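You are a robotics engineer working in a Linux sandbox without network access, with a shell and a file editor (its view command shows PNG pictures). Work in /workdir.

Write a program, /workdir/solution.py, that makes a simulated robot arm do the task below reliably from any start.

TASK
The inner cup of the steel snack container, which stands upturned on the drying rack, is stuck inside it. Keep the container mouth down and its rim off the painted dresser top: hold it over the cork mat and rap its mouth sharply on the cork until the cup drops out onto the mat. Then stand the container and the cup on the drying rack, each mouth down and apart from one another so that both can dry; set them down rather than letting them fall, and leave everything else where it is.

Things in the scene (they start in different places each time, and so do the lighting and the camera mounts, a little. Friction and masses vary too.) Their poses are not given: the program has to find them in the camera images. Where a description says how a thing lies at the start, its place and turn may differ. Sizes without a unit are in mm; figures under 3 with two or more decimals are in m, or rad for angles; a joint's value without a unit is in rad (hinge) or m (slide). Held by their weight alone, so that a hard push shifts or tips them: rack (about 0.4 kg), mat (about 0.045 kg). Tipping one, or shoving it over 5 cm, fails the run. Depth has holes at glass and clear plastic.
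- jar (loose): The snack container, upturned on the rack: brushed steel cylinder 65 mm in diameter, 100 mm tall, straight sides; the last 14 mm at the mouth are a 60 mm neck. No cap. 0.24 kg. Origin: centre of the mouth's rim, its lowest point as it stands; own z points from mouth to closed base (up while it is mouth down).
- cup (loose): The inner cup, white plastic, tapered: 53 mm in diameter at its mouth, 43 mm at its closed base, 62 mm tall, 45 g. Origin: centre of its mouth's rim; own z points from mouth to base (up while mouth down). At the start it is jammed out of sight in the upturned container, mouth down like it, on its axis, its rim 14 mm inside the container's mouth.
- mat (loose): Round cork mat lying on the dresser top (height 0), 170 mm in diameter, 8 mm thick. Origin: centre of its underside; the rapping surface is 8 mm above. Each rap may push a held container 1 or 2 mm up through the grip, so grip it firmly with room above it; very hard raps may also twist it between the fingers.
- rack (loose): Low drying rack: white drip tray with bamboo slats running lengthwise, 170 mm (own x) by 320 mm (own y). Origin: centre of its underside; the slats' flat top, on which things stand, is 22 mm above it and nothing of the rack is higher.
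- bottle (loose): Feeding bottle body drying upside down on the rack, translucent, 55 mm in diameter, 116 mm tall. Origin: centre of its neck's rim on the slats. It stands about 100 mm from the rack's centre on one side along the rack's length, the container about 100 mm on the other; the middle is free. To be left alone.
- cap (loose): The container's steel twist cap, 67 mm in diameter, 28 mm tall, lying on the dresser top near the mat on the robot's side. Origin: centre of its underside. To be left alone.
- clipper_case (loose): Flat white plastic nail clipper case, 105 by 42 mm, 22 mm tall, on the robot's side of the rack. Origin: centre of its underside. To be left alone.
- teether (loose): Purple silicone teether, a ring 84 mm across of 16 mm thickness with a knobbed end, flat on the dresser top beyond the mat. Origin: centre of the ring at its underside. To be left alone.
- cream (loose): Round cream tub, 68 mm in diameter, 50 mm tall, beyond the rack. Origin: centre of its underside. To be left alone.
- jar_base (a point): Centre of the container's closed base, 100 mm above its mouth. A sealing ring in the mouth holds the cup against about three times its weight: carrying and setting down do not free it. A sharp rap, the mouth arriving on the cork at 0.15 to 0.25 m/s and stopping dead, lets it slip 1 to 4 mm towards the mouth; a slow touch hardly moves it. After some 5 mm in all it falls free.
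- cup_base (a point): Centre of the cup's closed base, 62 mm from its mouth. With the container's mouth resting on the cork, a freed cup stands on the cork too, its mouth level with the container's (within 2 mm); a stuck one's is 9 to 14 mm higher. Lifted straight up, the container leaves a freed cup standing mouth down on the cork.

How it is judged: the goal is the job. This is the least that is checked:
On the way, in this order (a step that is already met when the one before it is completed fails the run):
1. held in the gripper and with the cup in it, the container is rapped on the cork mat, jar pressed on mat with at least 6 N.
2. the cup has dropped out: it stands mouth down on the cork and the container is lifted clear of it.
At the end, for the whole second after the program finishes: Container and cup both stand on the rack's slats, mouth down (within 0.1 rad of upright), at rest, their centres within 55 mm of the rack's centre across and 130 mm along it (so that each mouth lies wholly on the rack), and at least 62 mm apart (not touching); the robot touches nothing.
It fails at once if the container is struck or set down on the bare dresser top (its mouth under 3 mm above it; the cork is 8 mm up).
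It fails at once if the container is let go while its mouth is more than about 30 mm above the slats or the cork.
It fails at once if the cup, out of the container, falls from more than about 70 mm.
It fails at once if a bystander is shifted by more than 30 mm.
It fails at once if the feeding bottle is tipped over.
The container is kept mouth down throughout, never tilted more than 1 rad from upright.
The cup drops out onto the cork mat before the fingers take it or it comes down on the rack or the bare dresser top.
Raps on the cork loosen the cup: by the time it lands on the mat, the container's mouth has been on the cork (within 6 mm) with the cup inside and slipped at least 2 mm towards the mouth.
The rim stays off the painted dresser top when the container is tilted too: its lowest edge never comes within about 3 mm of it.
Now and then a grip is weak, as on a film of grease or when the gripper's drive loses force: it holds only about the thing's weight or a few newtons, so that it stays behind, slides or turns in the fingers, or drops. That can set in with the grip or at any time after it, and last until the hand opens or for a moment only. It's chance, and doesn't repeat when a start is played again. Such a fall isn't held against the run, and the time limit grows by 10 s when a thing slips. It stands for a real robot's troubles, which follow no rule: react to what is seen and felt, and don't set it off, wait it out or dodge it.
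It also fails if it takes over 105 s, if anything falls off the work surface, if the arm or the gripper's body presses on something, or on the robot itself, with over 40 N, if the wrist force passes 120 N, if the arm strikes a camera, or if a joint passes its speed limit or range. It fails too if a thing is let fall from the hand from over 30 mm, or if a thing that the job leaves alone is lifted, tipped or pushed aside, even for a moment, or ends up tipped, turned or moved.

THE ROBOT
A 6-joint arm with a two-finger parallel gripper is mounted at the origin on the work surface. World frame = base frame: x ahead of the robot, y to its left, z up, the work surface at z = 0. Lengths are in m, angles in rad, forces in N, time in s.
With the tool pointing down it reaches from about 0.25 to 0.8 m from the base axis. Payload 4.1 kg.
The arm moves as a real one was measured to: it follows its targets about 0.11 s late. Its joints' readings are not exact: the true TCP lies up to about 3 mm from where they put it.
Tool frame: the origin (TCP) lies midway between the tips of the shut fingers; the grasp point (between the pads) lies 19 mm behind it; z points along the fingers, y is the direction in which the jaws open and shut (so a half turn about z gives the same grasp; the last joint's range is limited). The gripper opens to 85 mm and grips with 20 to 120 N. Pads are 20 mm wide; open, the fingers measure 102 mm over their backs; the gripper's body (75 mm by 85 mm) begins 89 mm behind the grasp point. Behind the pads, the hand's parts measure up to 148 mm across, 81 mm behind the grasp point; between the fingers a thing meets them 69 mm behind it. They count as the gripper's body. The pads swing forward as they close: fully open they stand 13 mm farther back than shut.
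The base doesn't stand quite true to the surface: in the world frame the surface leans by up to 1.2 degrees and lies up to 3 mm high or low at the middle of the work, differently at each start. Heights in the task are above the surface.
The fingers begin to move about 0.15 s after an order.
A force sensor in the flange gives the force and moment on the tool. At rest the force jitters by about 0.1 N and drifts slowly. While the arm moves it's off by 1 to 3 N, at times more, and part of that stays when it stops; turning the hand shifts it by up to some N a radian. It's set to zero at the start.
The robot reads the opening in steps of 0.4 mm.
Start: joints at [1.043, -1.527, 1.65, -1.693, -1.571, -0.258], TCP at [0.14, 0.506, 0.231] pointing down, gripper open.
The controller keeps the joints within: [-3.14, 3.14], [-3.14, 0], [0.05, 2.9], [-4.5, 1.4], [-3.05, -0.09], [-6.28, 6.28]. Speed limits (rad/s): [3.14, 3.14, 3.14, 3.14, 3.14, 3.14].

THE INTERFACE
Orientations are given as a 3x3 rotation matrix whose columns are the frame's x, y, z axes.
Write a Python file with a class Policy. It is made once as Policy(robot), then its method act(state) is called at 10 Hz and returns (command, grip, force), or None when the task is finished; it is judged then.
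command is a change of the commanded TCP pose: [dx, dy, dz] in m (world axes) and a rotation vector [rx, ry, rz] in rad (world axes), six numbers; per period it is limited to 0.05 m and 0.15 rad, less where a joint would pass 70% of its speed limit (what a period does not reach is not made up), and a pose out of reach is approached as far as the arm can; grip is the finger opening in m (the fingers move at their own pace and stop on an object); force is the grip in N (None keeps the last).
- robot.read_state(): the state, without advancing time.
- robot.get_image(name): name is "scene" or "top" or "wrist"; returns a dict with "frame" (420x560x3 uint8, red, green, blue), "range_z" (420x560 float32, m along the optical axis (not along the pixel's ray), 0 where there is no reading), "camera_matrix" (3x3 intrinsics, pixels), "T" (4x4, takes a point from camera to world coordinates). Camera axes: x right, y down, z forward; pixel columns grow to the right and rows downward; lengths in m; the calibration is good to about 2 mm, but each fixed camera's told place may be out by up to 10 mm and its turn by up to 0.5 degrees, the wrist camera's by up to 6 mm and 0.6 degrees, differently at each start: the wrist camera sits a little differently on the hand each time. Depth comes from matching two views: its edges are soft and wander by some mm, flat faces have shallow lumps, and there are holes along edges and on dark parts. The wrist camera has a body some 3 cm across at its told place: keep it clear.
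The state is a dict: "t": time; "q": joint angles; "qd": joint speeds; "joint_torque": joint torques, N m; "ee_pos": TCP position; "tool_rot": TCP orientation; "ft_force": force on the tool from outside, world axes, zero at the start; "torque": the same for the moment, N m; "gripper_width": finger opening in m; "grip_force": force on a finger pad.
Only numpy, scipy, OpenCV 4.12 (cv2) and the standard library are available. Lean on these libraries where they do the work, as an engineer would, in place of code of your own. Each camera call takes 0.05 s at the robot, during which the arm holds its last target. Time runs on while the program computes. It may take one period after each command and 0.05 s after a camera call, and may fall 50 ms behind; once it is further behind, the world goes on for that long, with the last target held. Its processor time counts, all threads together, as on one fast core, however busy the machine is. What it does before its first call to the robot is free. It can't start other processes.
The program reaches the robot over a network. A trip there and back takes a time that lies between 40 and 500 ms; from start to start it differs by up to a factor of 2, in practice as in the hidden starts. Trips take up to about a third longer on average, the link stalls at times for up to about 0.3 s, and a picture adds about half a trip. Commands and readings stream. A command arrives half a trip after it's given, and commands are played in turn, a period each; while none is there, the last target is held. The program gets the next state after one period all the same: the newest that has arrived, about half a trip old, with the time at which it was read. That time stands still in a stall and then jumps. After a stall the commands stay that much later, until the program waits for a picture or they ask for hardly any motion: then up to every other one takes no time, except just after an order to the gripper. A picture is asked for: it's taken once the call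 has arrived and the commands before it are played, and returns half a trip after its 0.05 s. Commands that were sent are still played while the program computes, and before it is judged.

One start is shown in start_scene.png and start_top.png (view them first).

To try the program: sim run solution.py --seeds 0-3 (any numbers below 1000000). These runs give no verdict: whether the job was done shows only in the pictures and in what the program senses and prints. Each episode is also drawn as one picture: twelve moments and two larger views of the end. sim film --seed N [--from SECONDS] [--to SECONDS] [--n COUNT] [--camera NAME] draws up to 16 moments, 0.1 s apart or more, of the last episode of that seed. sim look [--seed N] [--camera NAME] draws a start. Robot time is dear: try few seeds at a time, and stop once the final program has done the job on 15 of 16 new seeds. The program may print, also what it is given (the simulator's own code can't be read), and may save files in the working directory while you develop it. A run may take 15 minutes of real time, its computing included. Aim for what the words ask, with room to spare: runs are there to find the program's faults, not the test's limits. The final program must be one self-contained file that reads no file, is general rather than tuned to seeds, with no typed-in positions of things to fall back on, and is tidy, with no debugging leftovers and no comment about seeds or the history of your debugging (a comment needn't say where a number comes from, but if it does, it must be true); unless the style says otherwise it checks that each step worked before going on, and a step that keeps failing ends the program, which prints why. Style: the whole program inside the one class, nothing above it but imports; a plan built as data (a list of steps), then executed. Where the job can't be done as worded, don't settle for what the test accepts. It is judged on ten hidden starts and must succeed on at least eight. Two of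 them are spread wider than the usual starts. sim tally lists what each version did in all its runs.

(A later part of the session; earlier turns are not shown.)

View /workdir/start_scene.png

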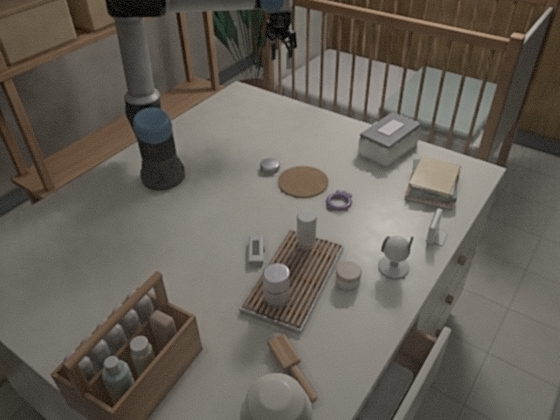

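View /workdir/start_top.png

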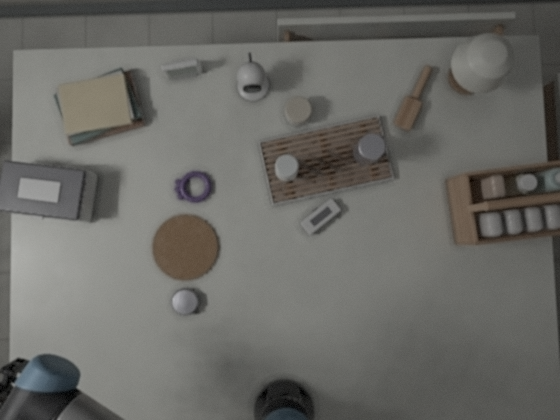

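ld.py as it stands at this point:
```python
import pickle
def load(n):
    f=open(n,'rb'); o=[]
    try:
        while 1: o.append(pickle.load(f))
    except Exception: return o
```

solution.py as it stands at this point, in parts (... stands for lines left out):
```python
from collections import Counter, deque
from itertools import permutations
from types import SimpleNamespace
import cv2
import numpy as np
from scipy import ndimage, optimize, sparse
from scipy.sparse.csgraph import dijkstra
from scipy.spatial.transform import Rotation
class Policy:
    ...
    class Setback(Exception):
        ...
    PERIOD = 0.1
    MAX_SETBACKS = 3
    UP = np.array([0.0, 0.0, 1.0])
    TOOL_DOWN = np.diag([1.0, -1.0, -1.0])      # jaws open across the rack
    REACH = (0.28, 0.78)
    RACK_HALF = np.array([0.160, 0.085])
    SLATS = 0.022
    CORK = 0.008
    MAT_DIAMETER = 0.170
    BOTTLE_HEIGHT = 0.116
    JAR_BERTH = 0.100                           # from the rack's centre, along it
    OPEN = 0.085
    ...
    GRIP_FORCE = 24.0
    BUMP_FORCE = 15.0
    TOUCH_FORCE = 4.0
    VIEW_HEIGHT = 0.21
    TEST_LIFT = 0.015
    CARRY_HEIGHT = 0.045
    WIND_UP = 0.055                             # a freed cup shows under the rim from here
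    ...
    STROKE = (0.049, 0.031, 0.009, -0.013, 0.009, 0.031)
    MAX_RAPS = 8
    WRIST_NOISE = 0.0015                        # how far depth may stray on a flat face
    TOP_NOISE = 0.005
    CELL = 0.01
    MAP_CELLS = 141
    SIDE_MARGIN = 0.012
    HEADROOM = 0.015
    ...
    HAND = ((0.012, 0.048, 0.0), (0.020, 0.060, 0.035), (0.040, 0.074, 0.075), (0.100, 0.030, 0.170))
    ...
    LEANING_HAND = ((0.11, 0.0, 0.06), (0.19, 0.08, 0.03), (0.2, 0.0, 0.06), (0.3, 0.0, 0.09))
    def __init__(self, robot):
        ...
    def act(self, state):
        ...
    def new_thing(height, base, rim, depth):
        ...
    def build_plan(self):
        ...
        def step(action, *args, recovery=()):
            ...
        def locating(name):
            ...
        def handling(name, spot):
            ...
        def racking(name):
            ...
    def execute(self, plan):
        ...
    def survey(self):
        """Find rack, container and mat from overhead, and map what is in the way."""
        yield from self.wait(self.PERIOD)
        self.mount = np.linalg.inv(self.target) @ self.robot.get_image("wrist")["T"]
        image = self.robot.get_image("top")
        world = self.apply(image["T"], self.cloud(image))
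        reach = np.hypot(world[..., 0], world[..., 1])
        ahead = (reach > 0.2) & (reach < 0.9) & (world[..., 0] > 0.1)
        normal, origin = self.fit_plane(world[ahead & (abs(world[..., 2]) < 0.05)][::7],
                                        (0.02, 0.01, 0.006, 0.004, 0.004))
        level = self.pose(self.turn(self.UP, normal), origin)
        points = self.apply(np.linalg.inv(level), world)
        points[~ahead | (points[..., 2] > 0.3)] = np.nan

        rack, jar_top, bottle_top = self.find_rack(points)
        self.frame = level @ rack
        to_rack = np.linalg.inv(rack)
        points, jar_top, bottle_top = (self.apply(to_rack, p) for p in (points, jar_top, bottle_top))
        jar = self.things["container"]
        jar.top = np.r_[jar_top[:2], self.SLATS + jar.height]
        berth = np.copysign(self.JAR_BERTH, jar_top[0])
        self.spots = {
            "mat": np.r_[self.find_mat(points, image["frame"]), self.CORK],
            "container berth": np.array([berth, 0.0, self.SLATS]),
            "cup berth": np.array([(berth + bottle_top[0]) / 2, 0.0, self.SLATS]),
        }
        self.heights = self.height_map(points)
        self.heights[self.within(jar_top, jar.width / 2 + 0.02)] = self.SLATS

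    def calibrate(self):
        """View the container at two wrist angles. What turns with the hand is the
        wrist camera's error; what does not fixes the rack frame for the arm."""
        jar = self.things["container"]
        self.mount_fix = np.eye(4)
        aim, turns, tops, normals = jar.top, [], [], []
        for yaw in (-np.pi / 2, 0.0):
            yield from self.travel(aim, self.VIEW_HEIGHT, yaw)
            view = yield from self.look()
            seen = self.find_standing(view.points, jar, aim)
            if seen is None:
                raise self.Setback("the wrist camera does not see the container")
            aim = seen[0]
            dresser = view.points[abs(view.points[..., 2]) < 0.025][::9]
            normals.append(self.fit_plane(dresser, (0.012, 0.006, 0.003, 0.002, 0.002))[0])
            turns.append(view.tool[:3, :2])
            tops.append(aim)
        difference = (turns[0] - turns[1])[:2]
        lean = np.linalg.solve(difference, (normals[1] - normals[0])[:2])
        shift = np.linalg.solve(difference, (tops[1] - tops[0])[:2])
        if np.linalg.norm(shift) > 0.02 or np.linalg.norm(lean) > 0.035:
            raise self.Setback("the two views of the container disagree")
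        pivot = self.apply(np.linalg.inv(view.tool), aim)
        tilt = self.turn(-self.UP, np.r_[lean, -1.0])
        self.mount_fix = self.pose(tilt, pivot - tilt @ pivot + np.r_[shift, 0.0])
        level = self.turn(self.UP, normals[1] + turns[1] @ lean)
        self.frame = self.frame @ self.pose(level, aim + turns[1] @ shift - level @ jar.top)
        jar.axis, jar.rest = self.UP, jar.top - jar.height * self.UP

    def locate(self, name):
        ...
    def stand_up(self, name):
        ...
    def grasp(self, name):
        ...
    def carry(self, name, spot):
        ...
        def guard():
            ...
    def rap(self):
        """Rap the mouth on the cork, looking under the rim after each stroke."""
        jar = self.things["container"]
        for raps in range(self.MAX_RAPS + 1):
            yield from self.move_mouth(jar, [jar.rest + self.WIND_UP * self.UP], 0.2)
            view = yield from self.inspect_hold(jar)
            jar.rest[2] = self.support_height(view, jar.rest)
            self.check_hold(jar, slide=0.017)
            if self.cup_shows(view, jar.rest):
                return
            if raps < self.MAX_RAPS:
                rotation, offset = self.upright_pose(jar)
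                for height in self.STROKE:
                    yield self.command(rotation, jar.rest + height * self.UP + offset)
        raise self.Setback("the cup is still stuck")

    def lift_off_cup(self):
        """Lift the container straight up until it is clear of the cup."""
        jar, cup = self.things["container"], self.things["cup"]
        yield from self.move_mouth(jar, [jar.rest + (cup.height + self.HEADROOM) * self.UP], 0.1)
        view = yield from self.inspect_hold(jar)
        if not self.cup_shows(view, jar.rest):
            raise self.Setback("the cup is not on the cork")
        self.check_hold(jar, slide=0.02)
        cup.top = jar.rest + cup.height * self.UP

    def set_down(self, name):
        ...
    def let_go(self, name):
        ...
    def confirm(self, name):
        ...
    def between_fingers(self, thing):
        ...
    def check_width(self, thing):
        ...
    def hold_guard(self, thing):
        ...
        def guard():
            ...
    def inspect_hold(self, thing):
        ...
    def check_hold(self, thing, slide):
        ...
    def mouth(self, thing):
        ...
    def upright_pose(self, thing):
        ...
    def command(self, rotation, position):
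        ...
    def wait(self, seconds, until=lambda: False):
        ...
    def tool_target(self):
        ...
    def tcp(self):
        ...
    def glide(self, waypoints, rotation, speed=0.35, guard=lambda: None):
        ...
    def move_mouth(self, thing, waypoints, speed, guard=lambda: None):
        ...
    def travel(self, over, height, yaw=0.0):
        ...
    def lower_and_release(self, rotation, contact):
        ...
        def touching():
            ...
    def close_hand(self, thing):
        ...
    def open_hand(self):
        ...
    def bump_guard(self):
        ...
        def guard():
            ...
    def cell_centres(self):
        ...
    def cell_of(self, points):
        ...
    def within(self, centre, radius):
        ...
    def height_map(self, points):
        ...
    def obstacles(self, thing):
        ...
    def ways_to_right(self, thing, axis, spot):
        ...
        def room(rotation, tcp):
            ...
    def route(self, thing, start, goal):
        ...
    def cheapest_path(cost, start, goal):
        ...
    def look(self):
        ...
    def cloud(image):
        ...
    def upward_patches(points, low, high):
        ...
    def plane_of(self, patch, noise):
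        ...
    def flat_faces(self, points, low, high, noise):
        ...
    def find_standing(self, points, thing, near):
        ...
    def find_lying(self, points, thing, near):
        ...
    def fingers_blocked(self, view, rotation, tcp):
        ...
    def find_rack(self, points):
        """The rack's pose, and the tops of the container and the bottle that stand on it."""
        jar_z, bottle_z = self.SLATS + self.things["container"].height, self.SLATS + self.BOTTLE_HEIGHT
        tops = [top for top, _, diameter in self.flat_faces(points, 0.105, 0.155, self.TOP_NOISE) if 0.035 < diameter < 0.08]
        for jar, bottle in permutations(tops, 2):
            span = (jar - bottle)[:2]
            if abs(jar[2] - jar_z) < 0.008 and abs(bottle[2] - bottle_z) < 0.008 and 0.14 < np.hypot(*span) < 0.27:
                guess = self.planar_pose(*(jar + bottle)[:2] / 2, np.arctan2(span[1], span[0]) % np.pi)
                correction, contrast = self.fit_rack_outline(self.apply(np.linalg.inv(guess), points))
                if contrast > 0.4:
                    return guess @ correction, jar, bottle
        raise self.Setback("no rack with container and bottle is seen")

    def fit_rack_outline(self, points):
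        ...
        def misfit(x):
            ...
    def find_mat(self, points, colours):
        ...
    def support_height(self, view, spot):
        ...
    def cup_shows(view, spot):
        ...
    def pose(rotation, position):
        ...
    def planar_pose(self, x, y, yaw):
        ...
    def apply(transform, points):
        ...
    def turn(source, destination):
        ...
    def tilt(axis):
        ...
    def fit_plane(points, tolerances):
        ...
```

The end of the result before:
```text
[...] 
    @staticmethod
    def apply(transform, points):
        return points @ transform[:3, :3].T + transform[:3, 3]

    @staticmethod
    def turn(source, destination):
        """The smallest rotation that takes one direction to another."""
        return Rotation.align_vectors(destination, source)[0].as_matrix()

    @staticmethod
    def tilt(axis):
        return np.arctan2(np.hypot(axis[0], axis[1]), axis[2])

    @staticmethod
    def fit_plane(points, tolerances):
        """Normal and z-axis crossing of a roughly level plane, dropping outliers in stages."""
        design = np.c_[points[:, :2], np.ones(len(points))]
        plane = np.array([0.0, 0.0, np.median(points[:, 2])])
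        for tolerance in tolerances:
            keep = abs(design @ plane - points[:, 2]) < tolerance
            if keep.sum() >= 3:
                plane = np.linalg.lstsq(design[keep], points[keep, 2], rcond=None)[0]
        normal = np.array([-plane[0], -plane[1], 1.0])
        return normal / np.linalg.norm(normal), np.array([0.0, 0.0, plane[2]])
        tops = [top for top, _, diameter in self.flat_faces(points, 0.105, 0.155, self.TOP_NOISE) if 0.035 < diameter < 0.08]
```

```bash
cd /workdir; python3 - <<'E'
s=open('solution.py').read()
def rep(a,b):
    global s
    assert s.count(a)==1,(s.count(a),a)
    s=s.replace(a,b)
rep('''            seen = self.find_standing(view.points, jar, aim)
            if seen is None:
                raise self.Setback("the wrist camera does not see the container")
            aim = seen[0]
            dresser = view.points[abs(view.points[..., 2]) < 0.025][::9]
            normals.append(self.fit_plane(dresser, (0.012, 0.006, 0.003, 0.002, 0.002))[0])
''','''            low = view.points[abs(view.points[..., 2]) < 0.04][::9]
            normal, dresser = self.fit_plane(low, (0.008, 0.005, 0.003, 0.002, 0.002))
            seen = self.find_standing(view.points - dresser, jar, aim)
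            if seen is None:
                raise self.Setback("the wrist camera does not see the container")
            aim = seen[0] + dresser
            normals.append(normal)
''')
rep("contrast > 0.4","contrast > 0.25")
rep('''        tops = [top for top, _, diameter in self.flat_faces(points, 0.105, 0.155, self.TOP_NOISE) if 0.035 < diameter < 0.08]
''','''        faces = self.flat_faces(points, jar_z - 0.017, bottle_z + 0.017, self.TOP_NOISE)
        tops = [top for top, _, diameter in faces if 0.035 < diameter < 0.08]
''')
rep('''        jar = self.things["container"]
        for raps in range''','''        jar, cup = self.things["container"], self.things["cup"]
        if cup.top is not None:
            return
        for raps in range''')
rep('''            if self.cup_shows(view, jar.rest):
                return
''','''            if self.cup_shows(view, jar.rest):
                cup.top = jar.rest + cup.height * self.UP
                return
''')
rep('''            raise self.Setback("the cup is not on the cork")
        self.check_hold(jar, slide=0.02)
        cup.top = jar.rest + cup.height * self.UP
''','''            cup.top = None
            raise self.Setback("the cup is not on the cork")
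        self.check_hold(jar, slide=0.02)
''')
s=s.replace('"nearest"','"resting place"')
rep('''looking under the rim after each stroke."""''','''looking under the rim each time, until the cup is out."""''')
open('solution.py','w').write(s)
E
python3 - <<'E'
# offline: does the dresser fit of the calibration views hold on the recorded pictures?
import glob,numpy as np,sys
sys.path.insert(0,'/workdir')
from solution import Policy
from ld import load
for f in sorted(glob.glob('/workdir/d/r*.pkl'))[3:]:
    o=load(f); ims=[e for e in o if e[0]=='im']; st=[e for e in o if e[0]=='st'][0][1]
    class R:
        k=0
        def read_state(s): return {**st,'qd':np.ones(6)}
        def get_image(s,n): s.k+=1; return ims[s.k-1][2]
    P=Policy(R()); list(P.survey()); list(P.calibrate()); print((P.mount_fix[:2,3]*1e3).round(1),P.mount_fix[:2,2].round(4),end=' | ')
E
echo; sim run solution.py --seeds 100-107
```

```text
[ 0.5 -1.3] [0.0041 0.006 ] | [-0.7 -1.4] [0.0043 0.0035] | [-3.5 -2.9] [0.001  0.0004] | [1.2 0.1] [ 0.0074 -0.0007] | [2.3 0.1] [ 0.003 -0.004] | [ 0.7 -3. ] [0.0044 0.0046] | [ 0.8 -3. ] [0.0043 0.0046] | [2.3 0.1] [ 0.003  -0.0039] | [ 1.1 -0.2] [ 0.0073 -0.0007] | [ 1.1 -0. ] [ 0.0074 -0.0007] | [-0.2 -3.7] [-0.0051 -0.0005] | [3.9 2.6] [0.0012 0.0063] | 
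seed 100: ran (39.25 s, 0.12 s of it while the program computed)
  peaks (forces smoothed over 0.04 s; joint_speed as a share of its limit): {'wrist_N': 45.54, 'joint_speed': 0.38}
  printed:
    Done: the container and the cup stand mouth down on the rack.
seed 101: ran (44.3 s, 0.35 s of it while the program computed)
  peaks (forces smoothed over 0.04 s; joint_speed as a share of its limit): {'wrist_N': 44.31, 'joint_speed': 0.39}
  printed:
    Done: the container and the cup stand mouth down on the rack.
seed 102: ran (46.26 s, 0.21 s of it while the program computed)
  peaks (forces smoothed over 0.04 s; joint_speed as a share of its limit): {'wrist_N': 42.04, 'joint_speed': 0.39}
  printed:
    Done: the container and the cup stand mouth down on the rack.
seed 103: ran (44.62 s, 0.28 s of it while the program computed)
  peaks (forces smoothed over 0.04 s; joint_speed as a share of its limit): {'wrist_N': 53.28, 'joint_speed': 0.4}
  printed:
    Done: the container and the cup stand mouth down on the rack.
seed 104: ran (40.67 s, 0.27 s of it while the program computed)
  peaks (forces smoothed over 0.04 s; joint_speed as a share of its limit): {'wrist_N': 53.43, 'joint_speed': 0.39}
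  printed:
    Done: the container and the cup stand mouth down on the rack.
seed 105: ran (41.68 s, 0.21 s of it while the program computed)
  peaks (forces smoothed over 0.04 s; joint_speed as a share of its limit): {'wrist_N': 54.34, 'joint_speed': 0.4}
  printed:
    Done: the container and the cup stand mouth down on the rack.
seed 106: ran (50.0 s, 0.2 s of it while the program computed)
  peaks (forces smoothed over 0.04 s; joint_speed as a share of its limit): {'wrist_N': 43.67, 'joint_speed': 0.39}
  printed:
    Done: the container and the cup stand mouth down on the rack.
seed 107: ran (52.54 s, 0.22 s of it while the program computed)
  peaks (forces smoothed over 0.04 s; joint_speed as a share of its limit): {'wrist_N': 48.71, 'joint_speed': 0.39}
  printed:
    30.4 s, 'grasp cup': it has slid -15 mm in the fingers; trying again
    Done: the container and the cup stand mouth down on the rack.
seed 100 drawn, picture: /workdir/pics/film_29_100.png
seed 101 drawn, picture: /workdir/pics/film_29_101.png
seed 102 drawn, picture: /workdir/pics/film_29_102.png
seed 103 drawn, picture: /workdir/pics/film_29_103.png
seed 104 drawn, picture: /workdir/pics/film_29_104.png
seed 105 drawn, picture: /workdir/pics/film_29_105.png
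seed 106 drawn, picture: /workdir/pics/film_29_106.png
seed 107 drawn, picture: /workdir/pics/film_29_107.png
8 run
```

```bash
cd /workdir; sim run solution.py --seeds 108-115 | grep -v drawn; cat > m.py <<'E'
import cv2,glob,numpy as np
for name,seeds in (('a',range(100,108)),('b',range(108,116))):
    T=[]
    for s in seeds:
        a=cv2.imread(sorted(glob.glob(f'pics/film_*_{s}.png'))[-1])
        first=cv2.resize(a[0:225,0:300][50:,40:],(400,270)); last=cv2.resize(a[450:675,900:1200][50:,40:],(400,270))
        T.append(np.hstack([first,last,cv2.resize(a[675:,:600],(360,270))]))
    cv2.imwrite(name+'.png',np.hstack([np.vstack(T[:4]),np.vstack(T[4:])]))
E
python3 m.py
```

View /workdir/a.png

View /workdir/b.png

```text
seed 108: ran (47.96 s, 0.23 s of it while the program computed)
  peaks (forces smoothed over 0.04 s; joint_speed as a share of its limit): {'wrist_N': 48.75, 'joint_speed': 0.39}
  printed:
    Done: the container and the cup stand mouth down on the rack.
seed 109: ran (49.87 s, 0.19 s of it while the program computed)
  peaks (forces smoothed over 0.04 s; joint_speed as a share of its limit): {'wrist_N': 47.1, 'joint_speed': 0.39}
  printed:
    Done: the container and the cup stand mouth down on the rack.
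seed 110: ran (43.22 s, 0.23 s of it while the program computed)
  peaks (forces smoothed over 0.04 s; joint_speed as a share of its limit): {'wrist_N': 41.93, 'joint_speed': 0.39}
  printed:
    Done: the container and the cup stand mouth down on the rack.
seed 111: ran (44.11 s, 0.17 s of it while the program computed)
  peaks (forces smoothed over 0.04 s; joint_speed as a share of its limit): {'wrist_N': 50.1, 'joint_speed': 0.39}
  printed:
    Done: the container and the cup stand mouth down on the rack.
seed 112: ran (46.77 s, 0.36 s of it while the program computed)
  peaks (forces smoothed over 0.04 s; joint_speed as a share of its limit): {'wrist_N': 52.5, 'joint_speed': 0.39}
  printed:
    Done: the container and the cup stand mouth down on the rack.
seed 113: ran (40.26 s, 0.33 s of it while the program computed)
  peaks (forces smoothed over 0.04 s; joint_speed as a share of its limit): {'wrist_N': 51.25, 'joint_speed': 0.39}
  printed:
    Done: the container and the cup stand mouth down on the rack.
seed 114: ran (53.98 s, 0.16 s of it while the program computed)
  peaks (forces smoothed over 0.04 s; joint_speed as a share of its limit): {'wrist_N': 46.12, 'joint_speed': 0.39}
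  printed:
    29.7 s, 'grasp cup': it has slid -15 mm in the fingers; trying again
    Done: the container and the cup stand mouth down on the rack.
seed 115: ran (52.85 s, 0.22 s of it while the program computed)
  peaks (forces smoothed over 0.04 s; joint_speed as a share of its limit): {'wrist_N': 42.98, 'joint_speed': 0.39}
  printed:
    9.6 s, 'grasp container': it has slid -15 mm in the fingers; trying again
    Done: the container and the cup stand mouth down on the rack.
8 run
```

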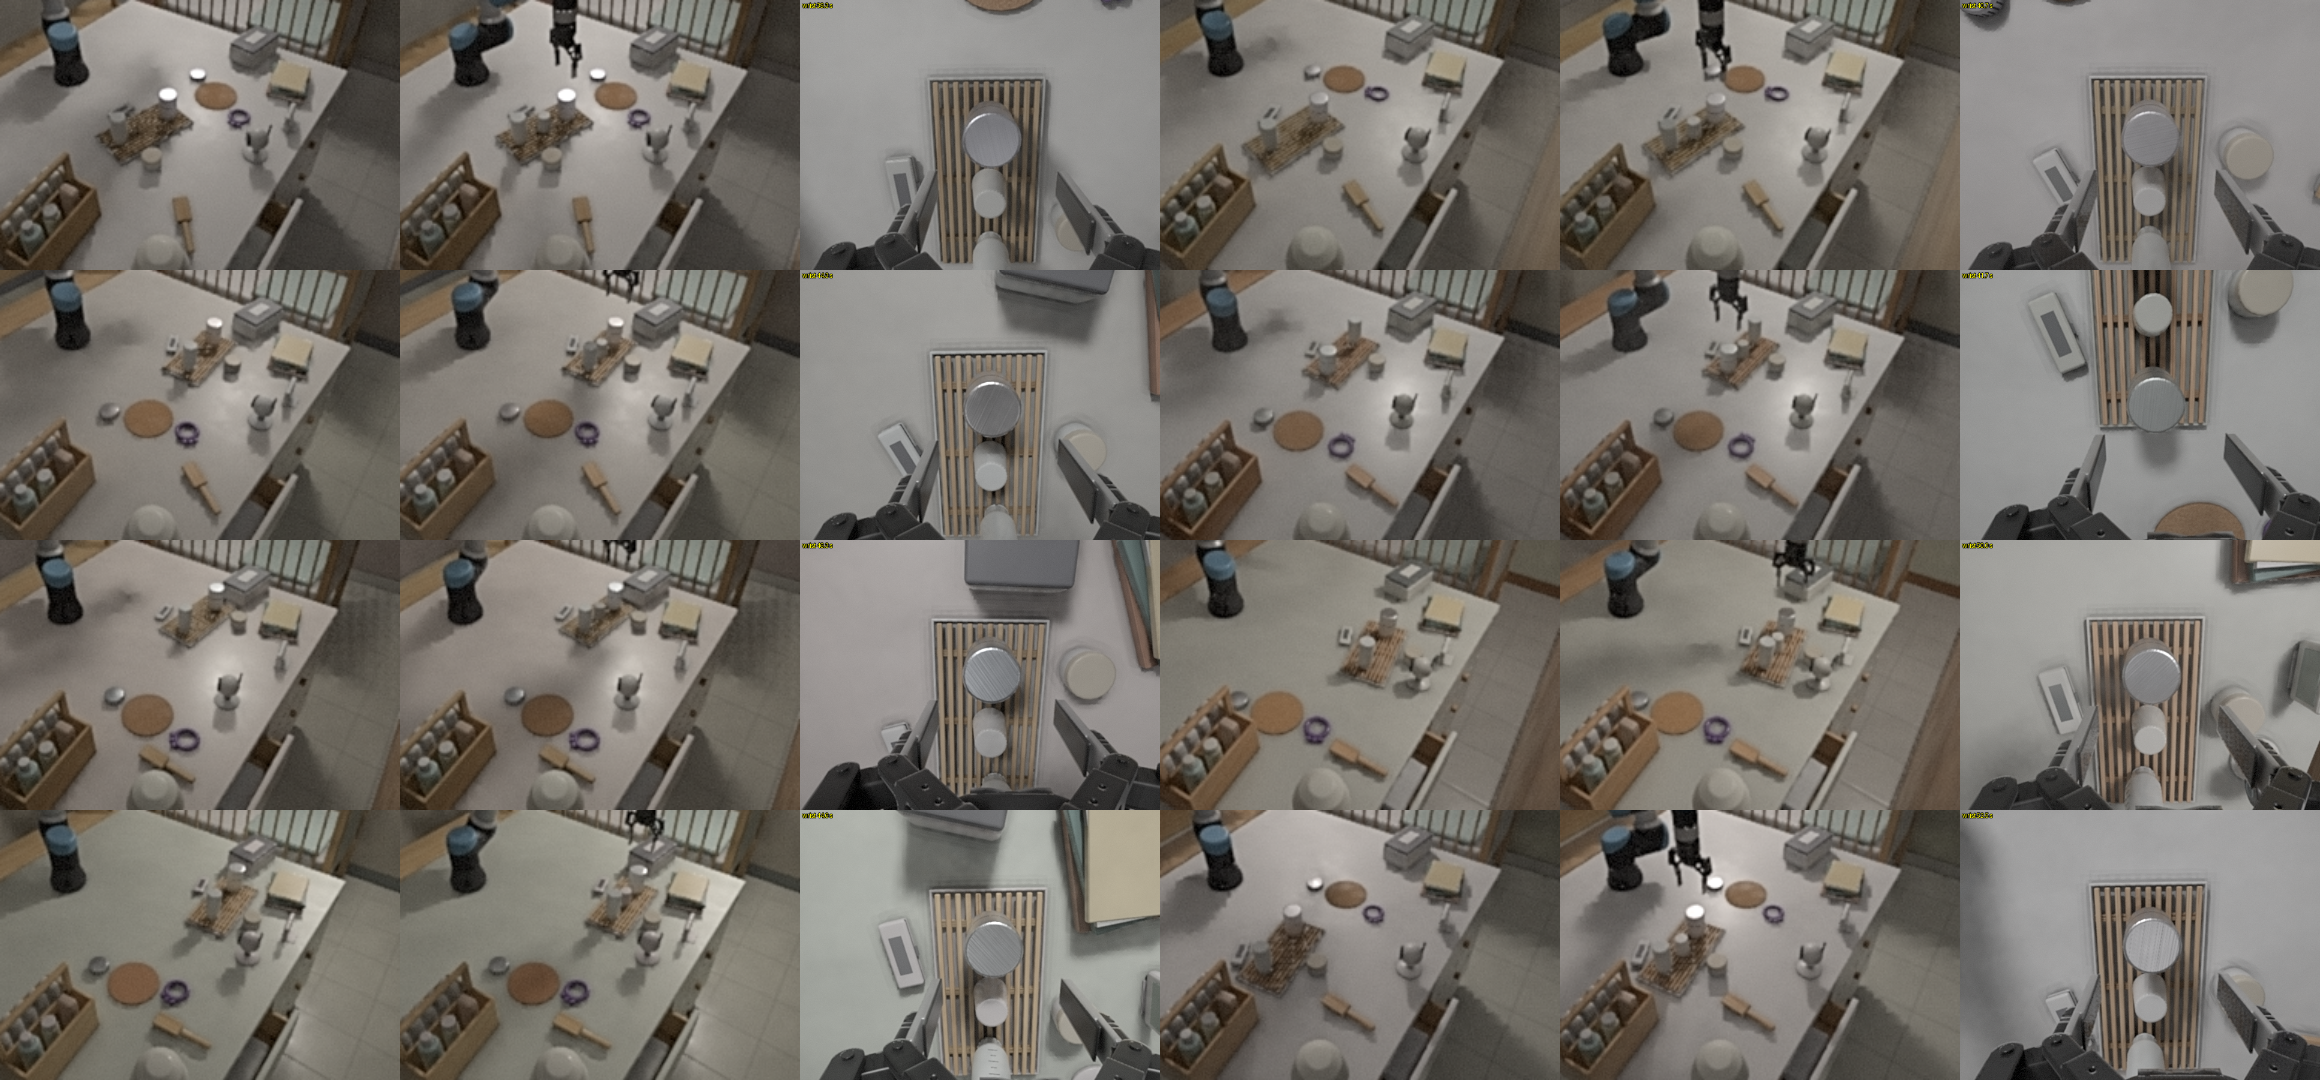

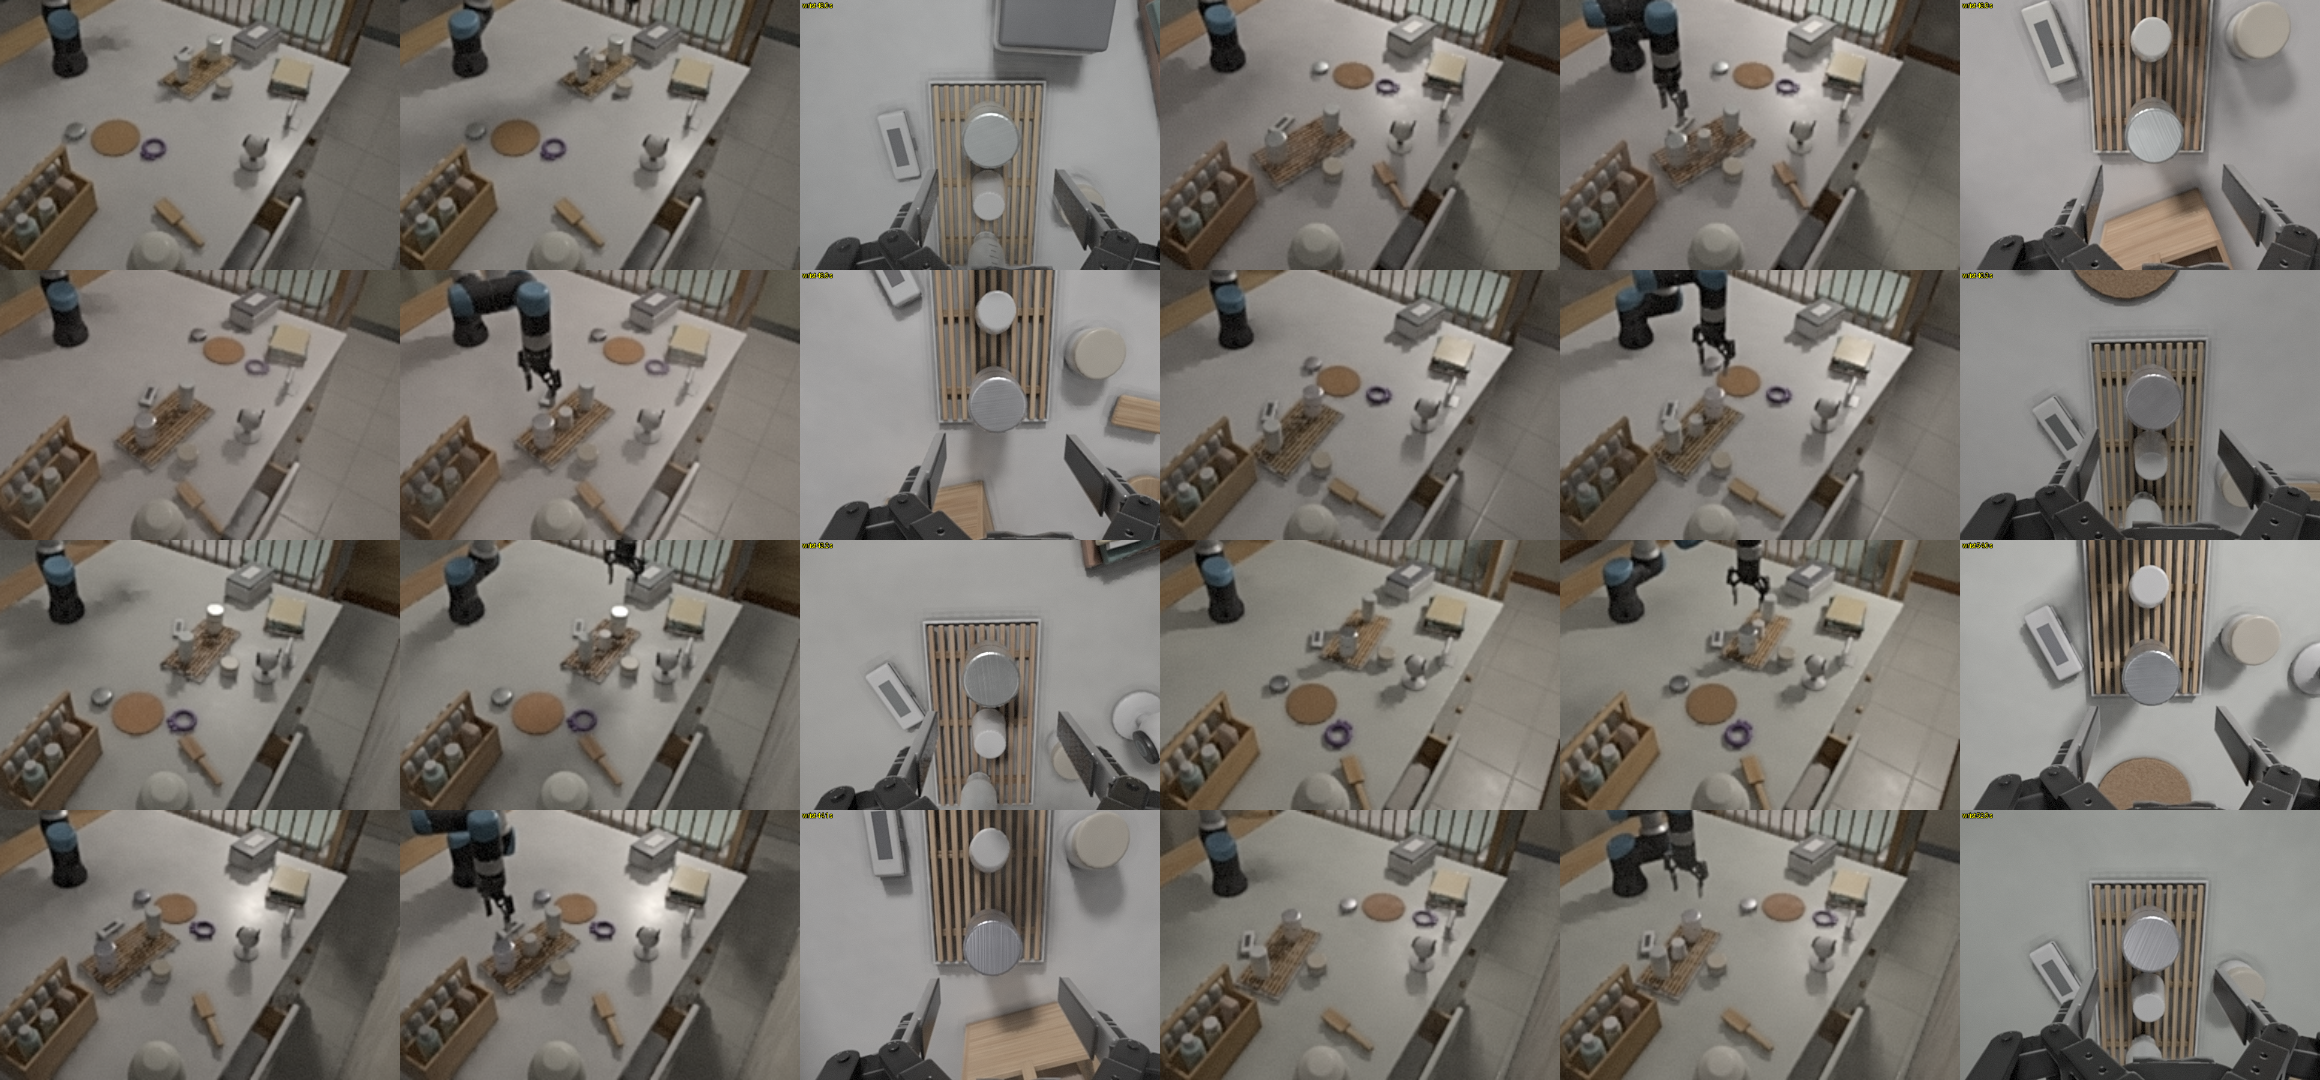

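```bash
cd /workdir; cat > off4.py <<'E'
import numpy as np
from solution import Policy
from ld import load
for f,name,t in (('d/r215026_21171.pkl','cup',45),('d/r215026_21168.pkl','cup',46.5),('d/r215026_21170.pkl','cup',52.3),('d/r214693_14772.pkl','container',23.9)):
    o=load(f); ims=[e for e in o if e[0]=='im']; st=[e for e in o if e[0]=='st'][0][1]
    late=[e for e in ims if e[3]['t']>t][0][2]
    class R:
        k=0
        def read_state(s): return {**st,'qd':np.ones(6),'gripper_width':.05 if name=='cup' else .065,'grip_force':24}
        def get_image(s,n): s.k+=1; return ims[s.k-1][2] if s.k<=4 else late
    P=Policy(R()); list(P.survey()); list(P.calibrate()); th=P.things[name]
    if name=='cup': P.things['container'].top=P.spots['container berth']+[0,0,.1]
    else: P.things['cup'].top=P.spots['mat']+[0,0,.062]
    th.top=P.spots['mat']
    try: list(P.locate(name))
    except P.Setback as e: print(e,end=': ')
    w=max(P.ways_to_right(th,th.axis,P.spots['mat' if name=='cup' else 'container berth']),key=lambda w:min(w.room,.03))
    up=w.place@w.pick.T@th.axis
    try:
        c=np.array([c[0] for c in P.stand_up(name)]); print('room %.3f'%w.room,'axis after',up.round(2),'end',w.end.round(3),len(c),'max step',np.linalg.norm(c[:,:3],axis=1).max().round(3),np.linalg.norm(c[:,3:],axis=1).max().round(3))
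    except P.Setback as e: print(e,w.room)
E
python3 off4.py; sim tally | tail -25; mkdir -p dev; mv d core.py dev.py dev2.py inj*.py rec.py ld.py v.py s.py t1.py t2.py f2.py fit.py off*.py m.py probe.py a.png b.png dev/; rm -rf __pycache__; ls
```

```text
the cup lies on its side: room 0.016 axis after [-0.  0.  1.] end [-0.401 -0.235  0.039] 173 max step 0.025 0.124
the cup lies on its side: room 0.032 axis after [ 0. -0.  1.] end [-0.426 -0.155  0.038] 177 max step 0.02 0.124
the cup lies on its side: room 0.030 axis after [0. 0. 1.] end [-0.39   0.158  0.039] 178 max step 0.019 0.124
the container lies on its side: room 0.041 axis after [0. 0. 1.] end [-0.099  0.006  0.074] 178 max step 0.022 0.124
version 1, probe.py: 6 runs, on seeds 0-5; peak wrist force 0 N, highest fall 0 mm, largest shift of a thing to be left alone 0 mm
version 2, dev.py: 1 runs, on seeds 0; peak wrist force 44 N, highest fall 2 mm, largest shift of a thing to be left alone 0 mm
version 3, dev.py: 1 runs, on seeds 1; peak wrist force 85 N, highest fall 2 mm, largest shift of a thing to be left alone 0 mm
version 4, dev.py: 1 runs, on seeds 2; peak wrist force 100 N, highest fall 3 mm, largest shift of a thing to be left alone 0 mm
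version 5, dev.py: 3 runs, on seeds 3-5; peak wrist force 78 N, highest fall 2 mm, largest shift of a thing to be left alone 0 mm
version 6, dev.py: 3 runs, on seeds 6-8; peak wrist force 103 N, highest fall 41 mm, largest shift of a thing to be left alone 0 mm
version 7, dev.py: 3 runs, on seeds 6-8; peak wrist force 56 N, highest fall 31 mm, largest shift of a thing to be left alone 0 mm
version 8, dev.py: 1 runs, on seeds 7; peak wrist force 53 N, highest fall 22 mm, largest shift of a thing to be left alone 0 mm
version 9, dev2.py: 2 runs, on seeds 9-10; peak wrist force 42 N, highest fall 13 mm, largest shift of a thing to be left alone 0 mm
version 10, solution.py as it stands: 16 runs, on seeds 100-115; peak wrist force 54 N, highest fall 4 mm, largest shift of a thing to be left alone 0 mm
dev
pics
solution.py
start_scene.png
start_top.png
```

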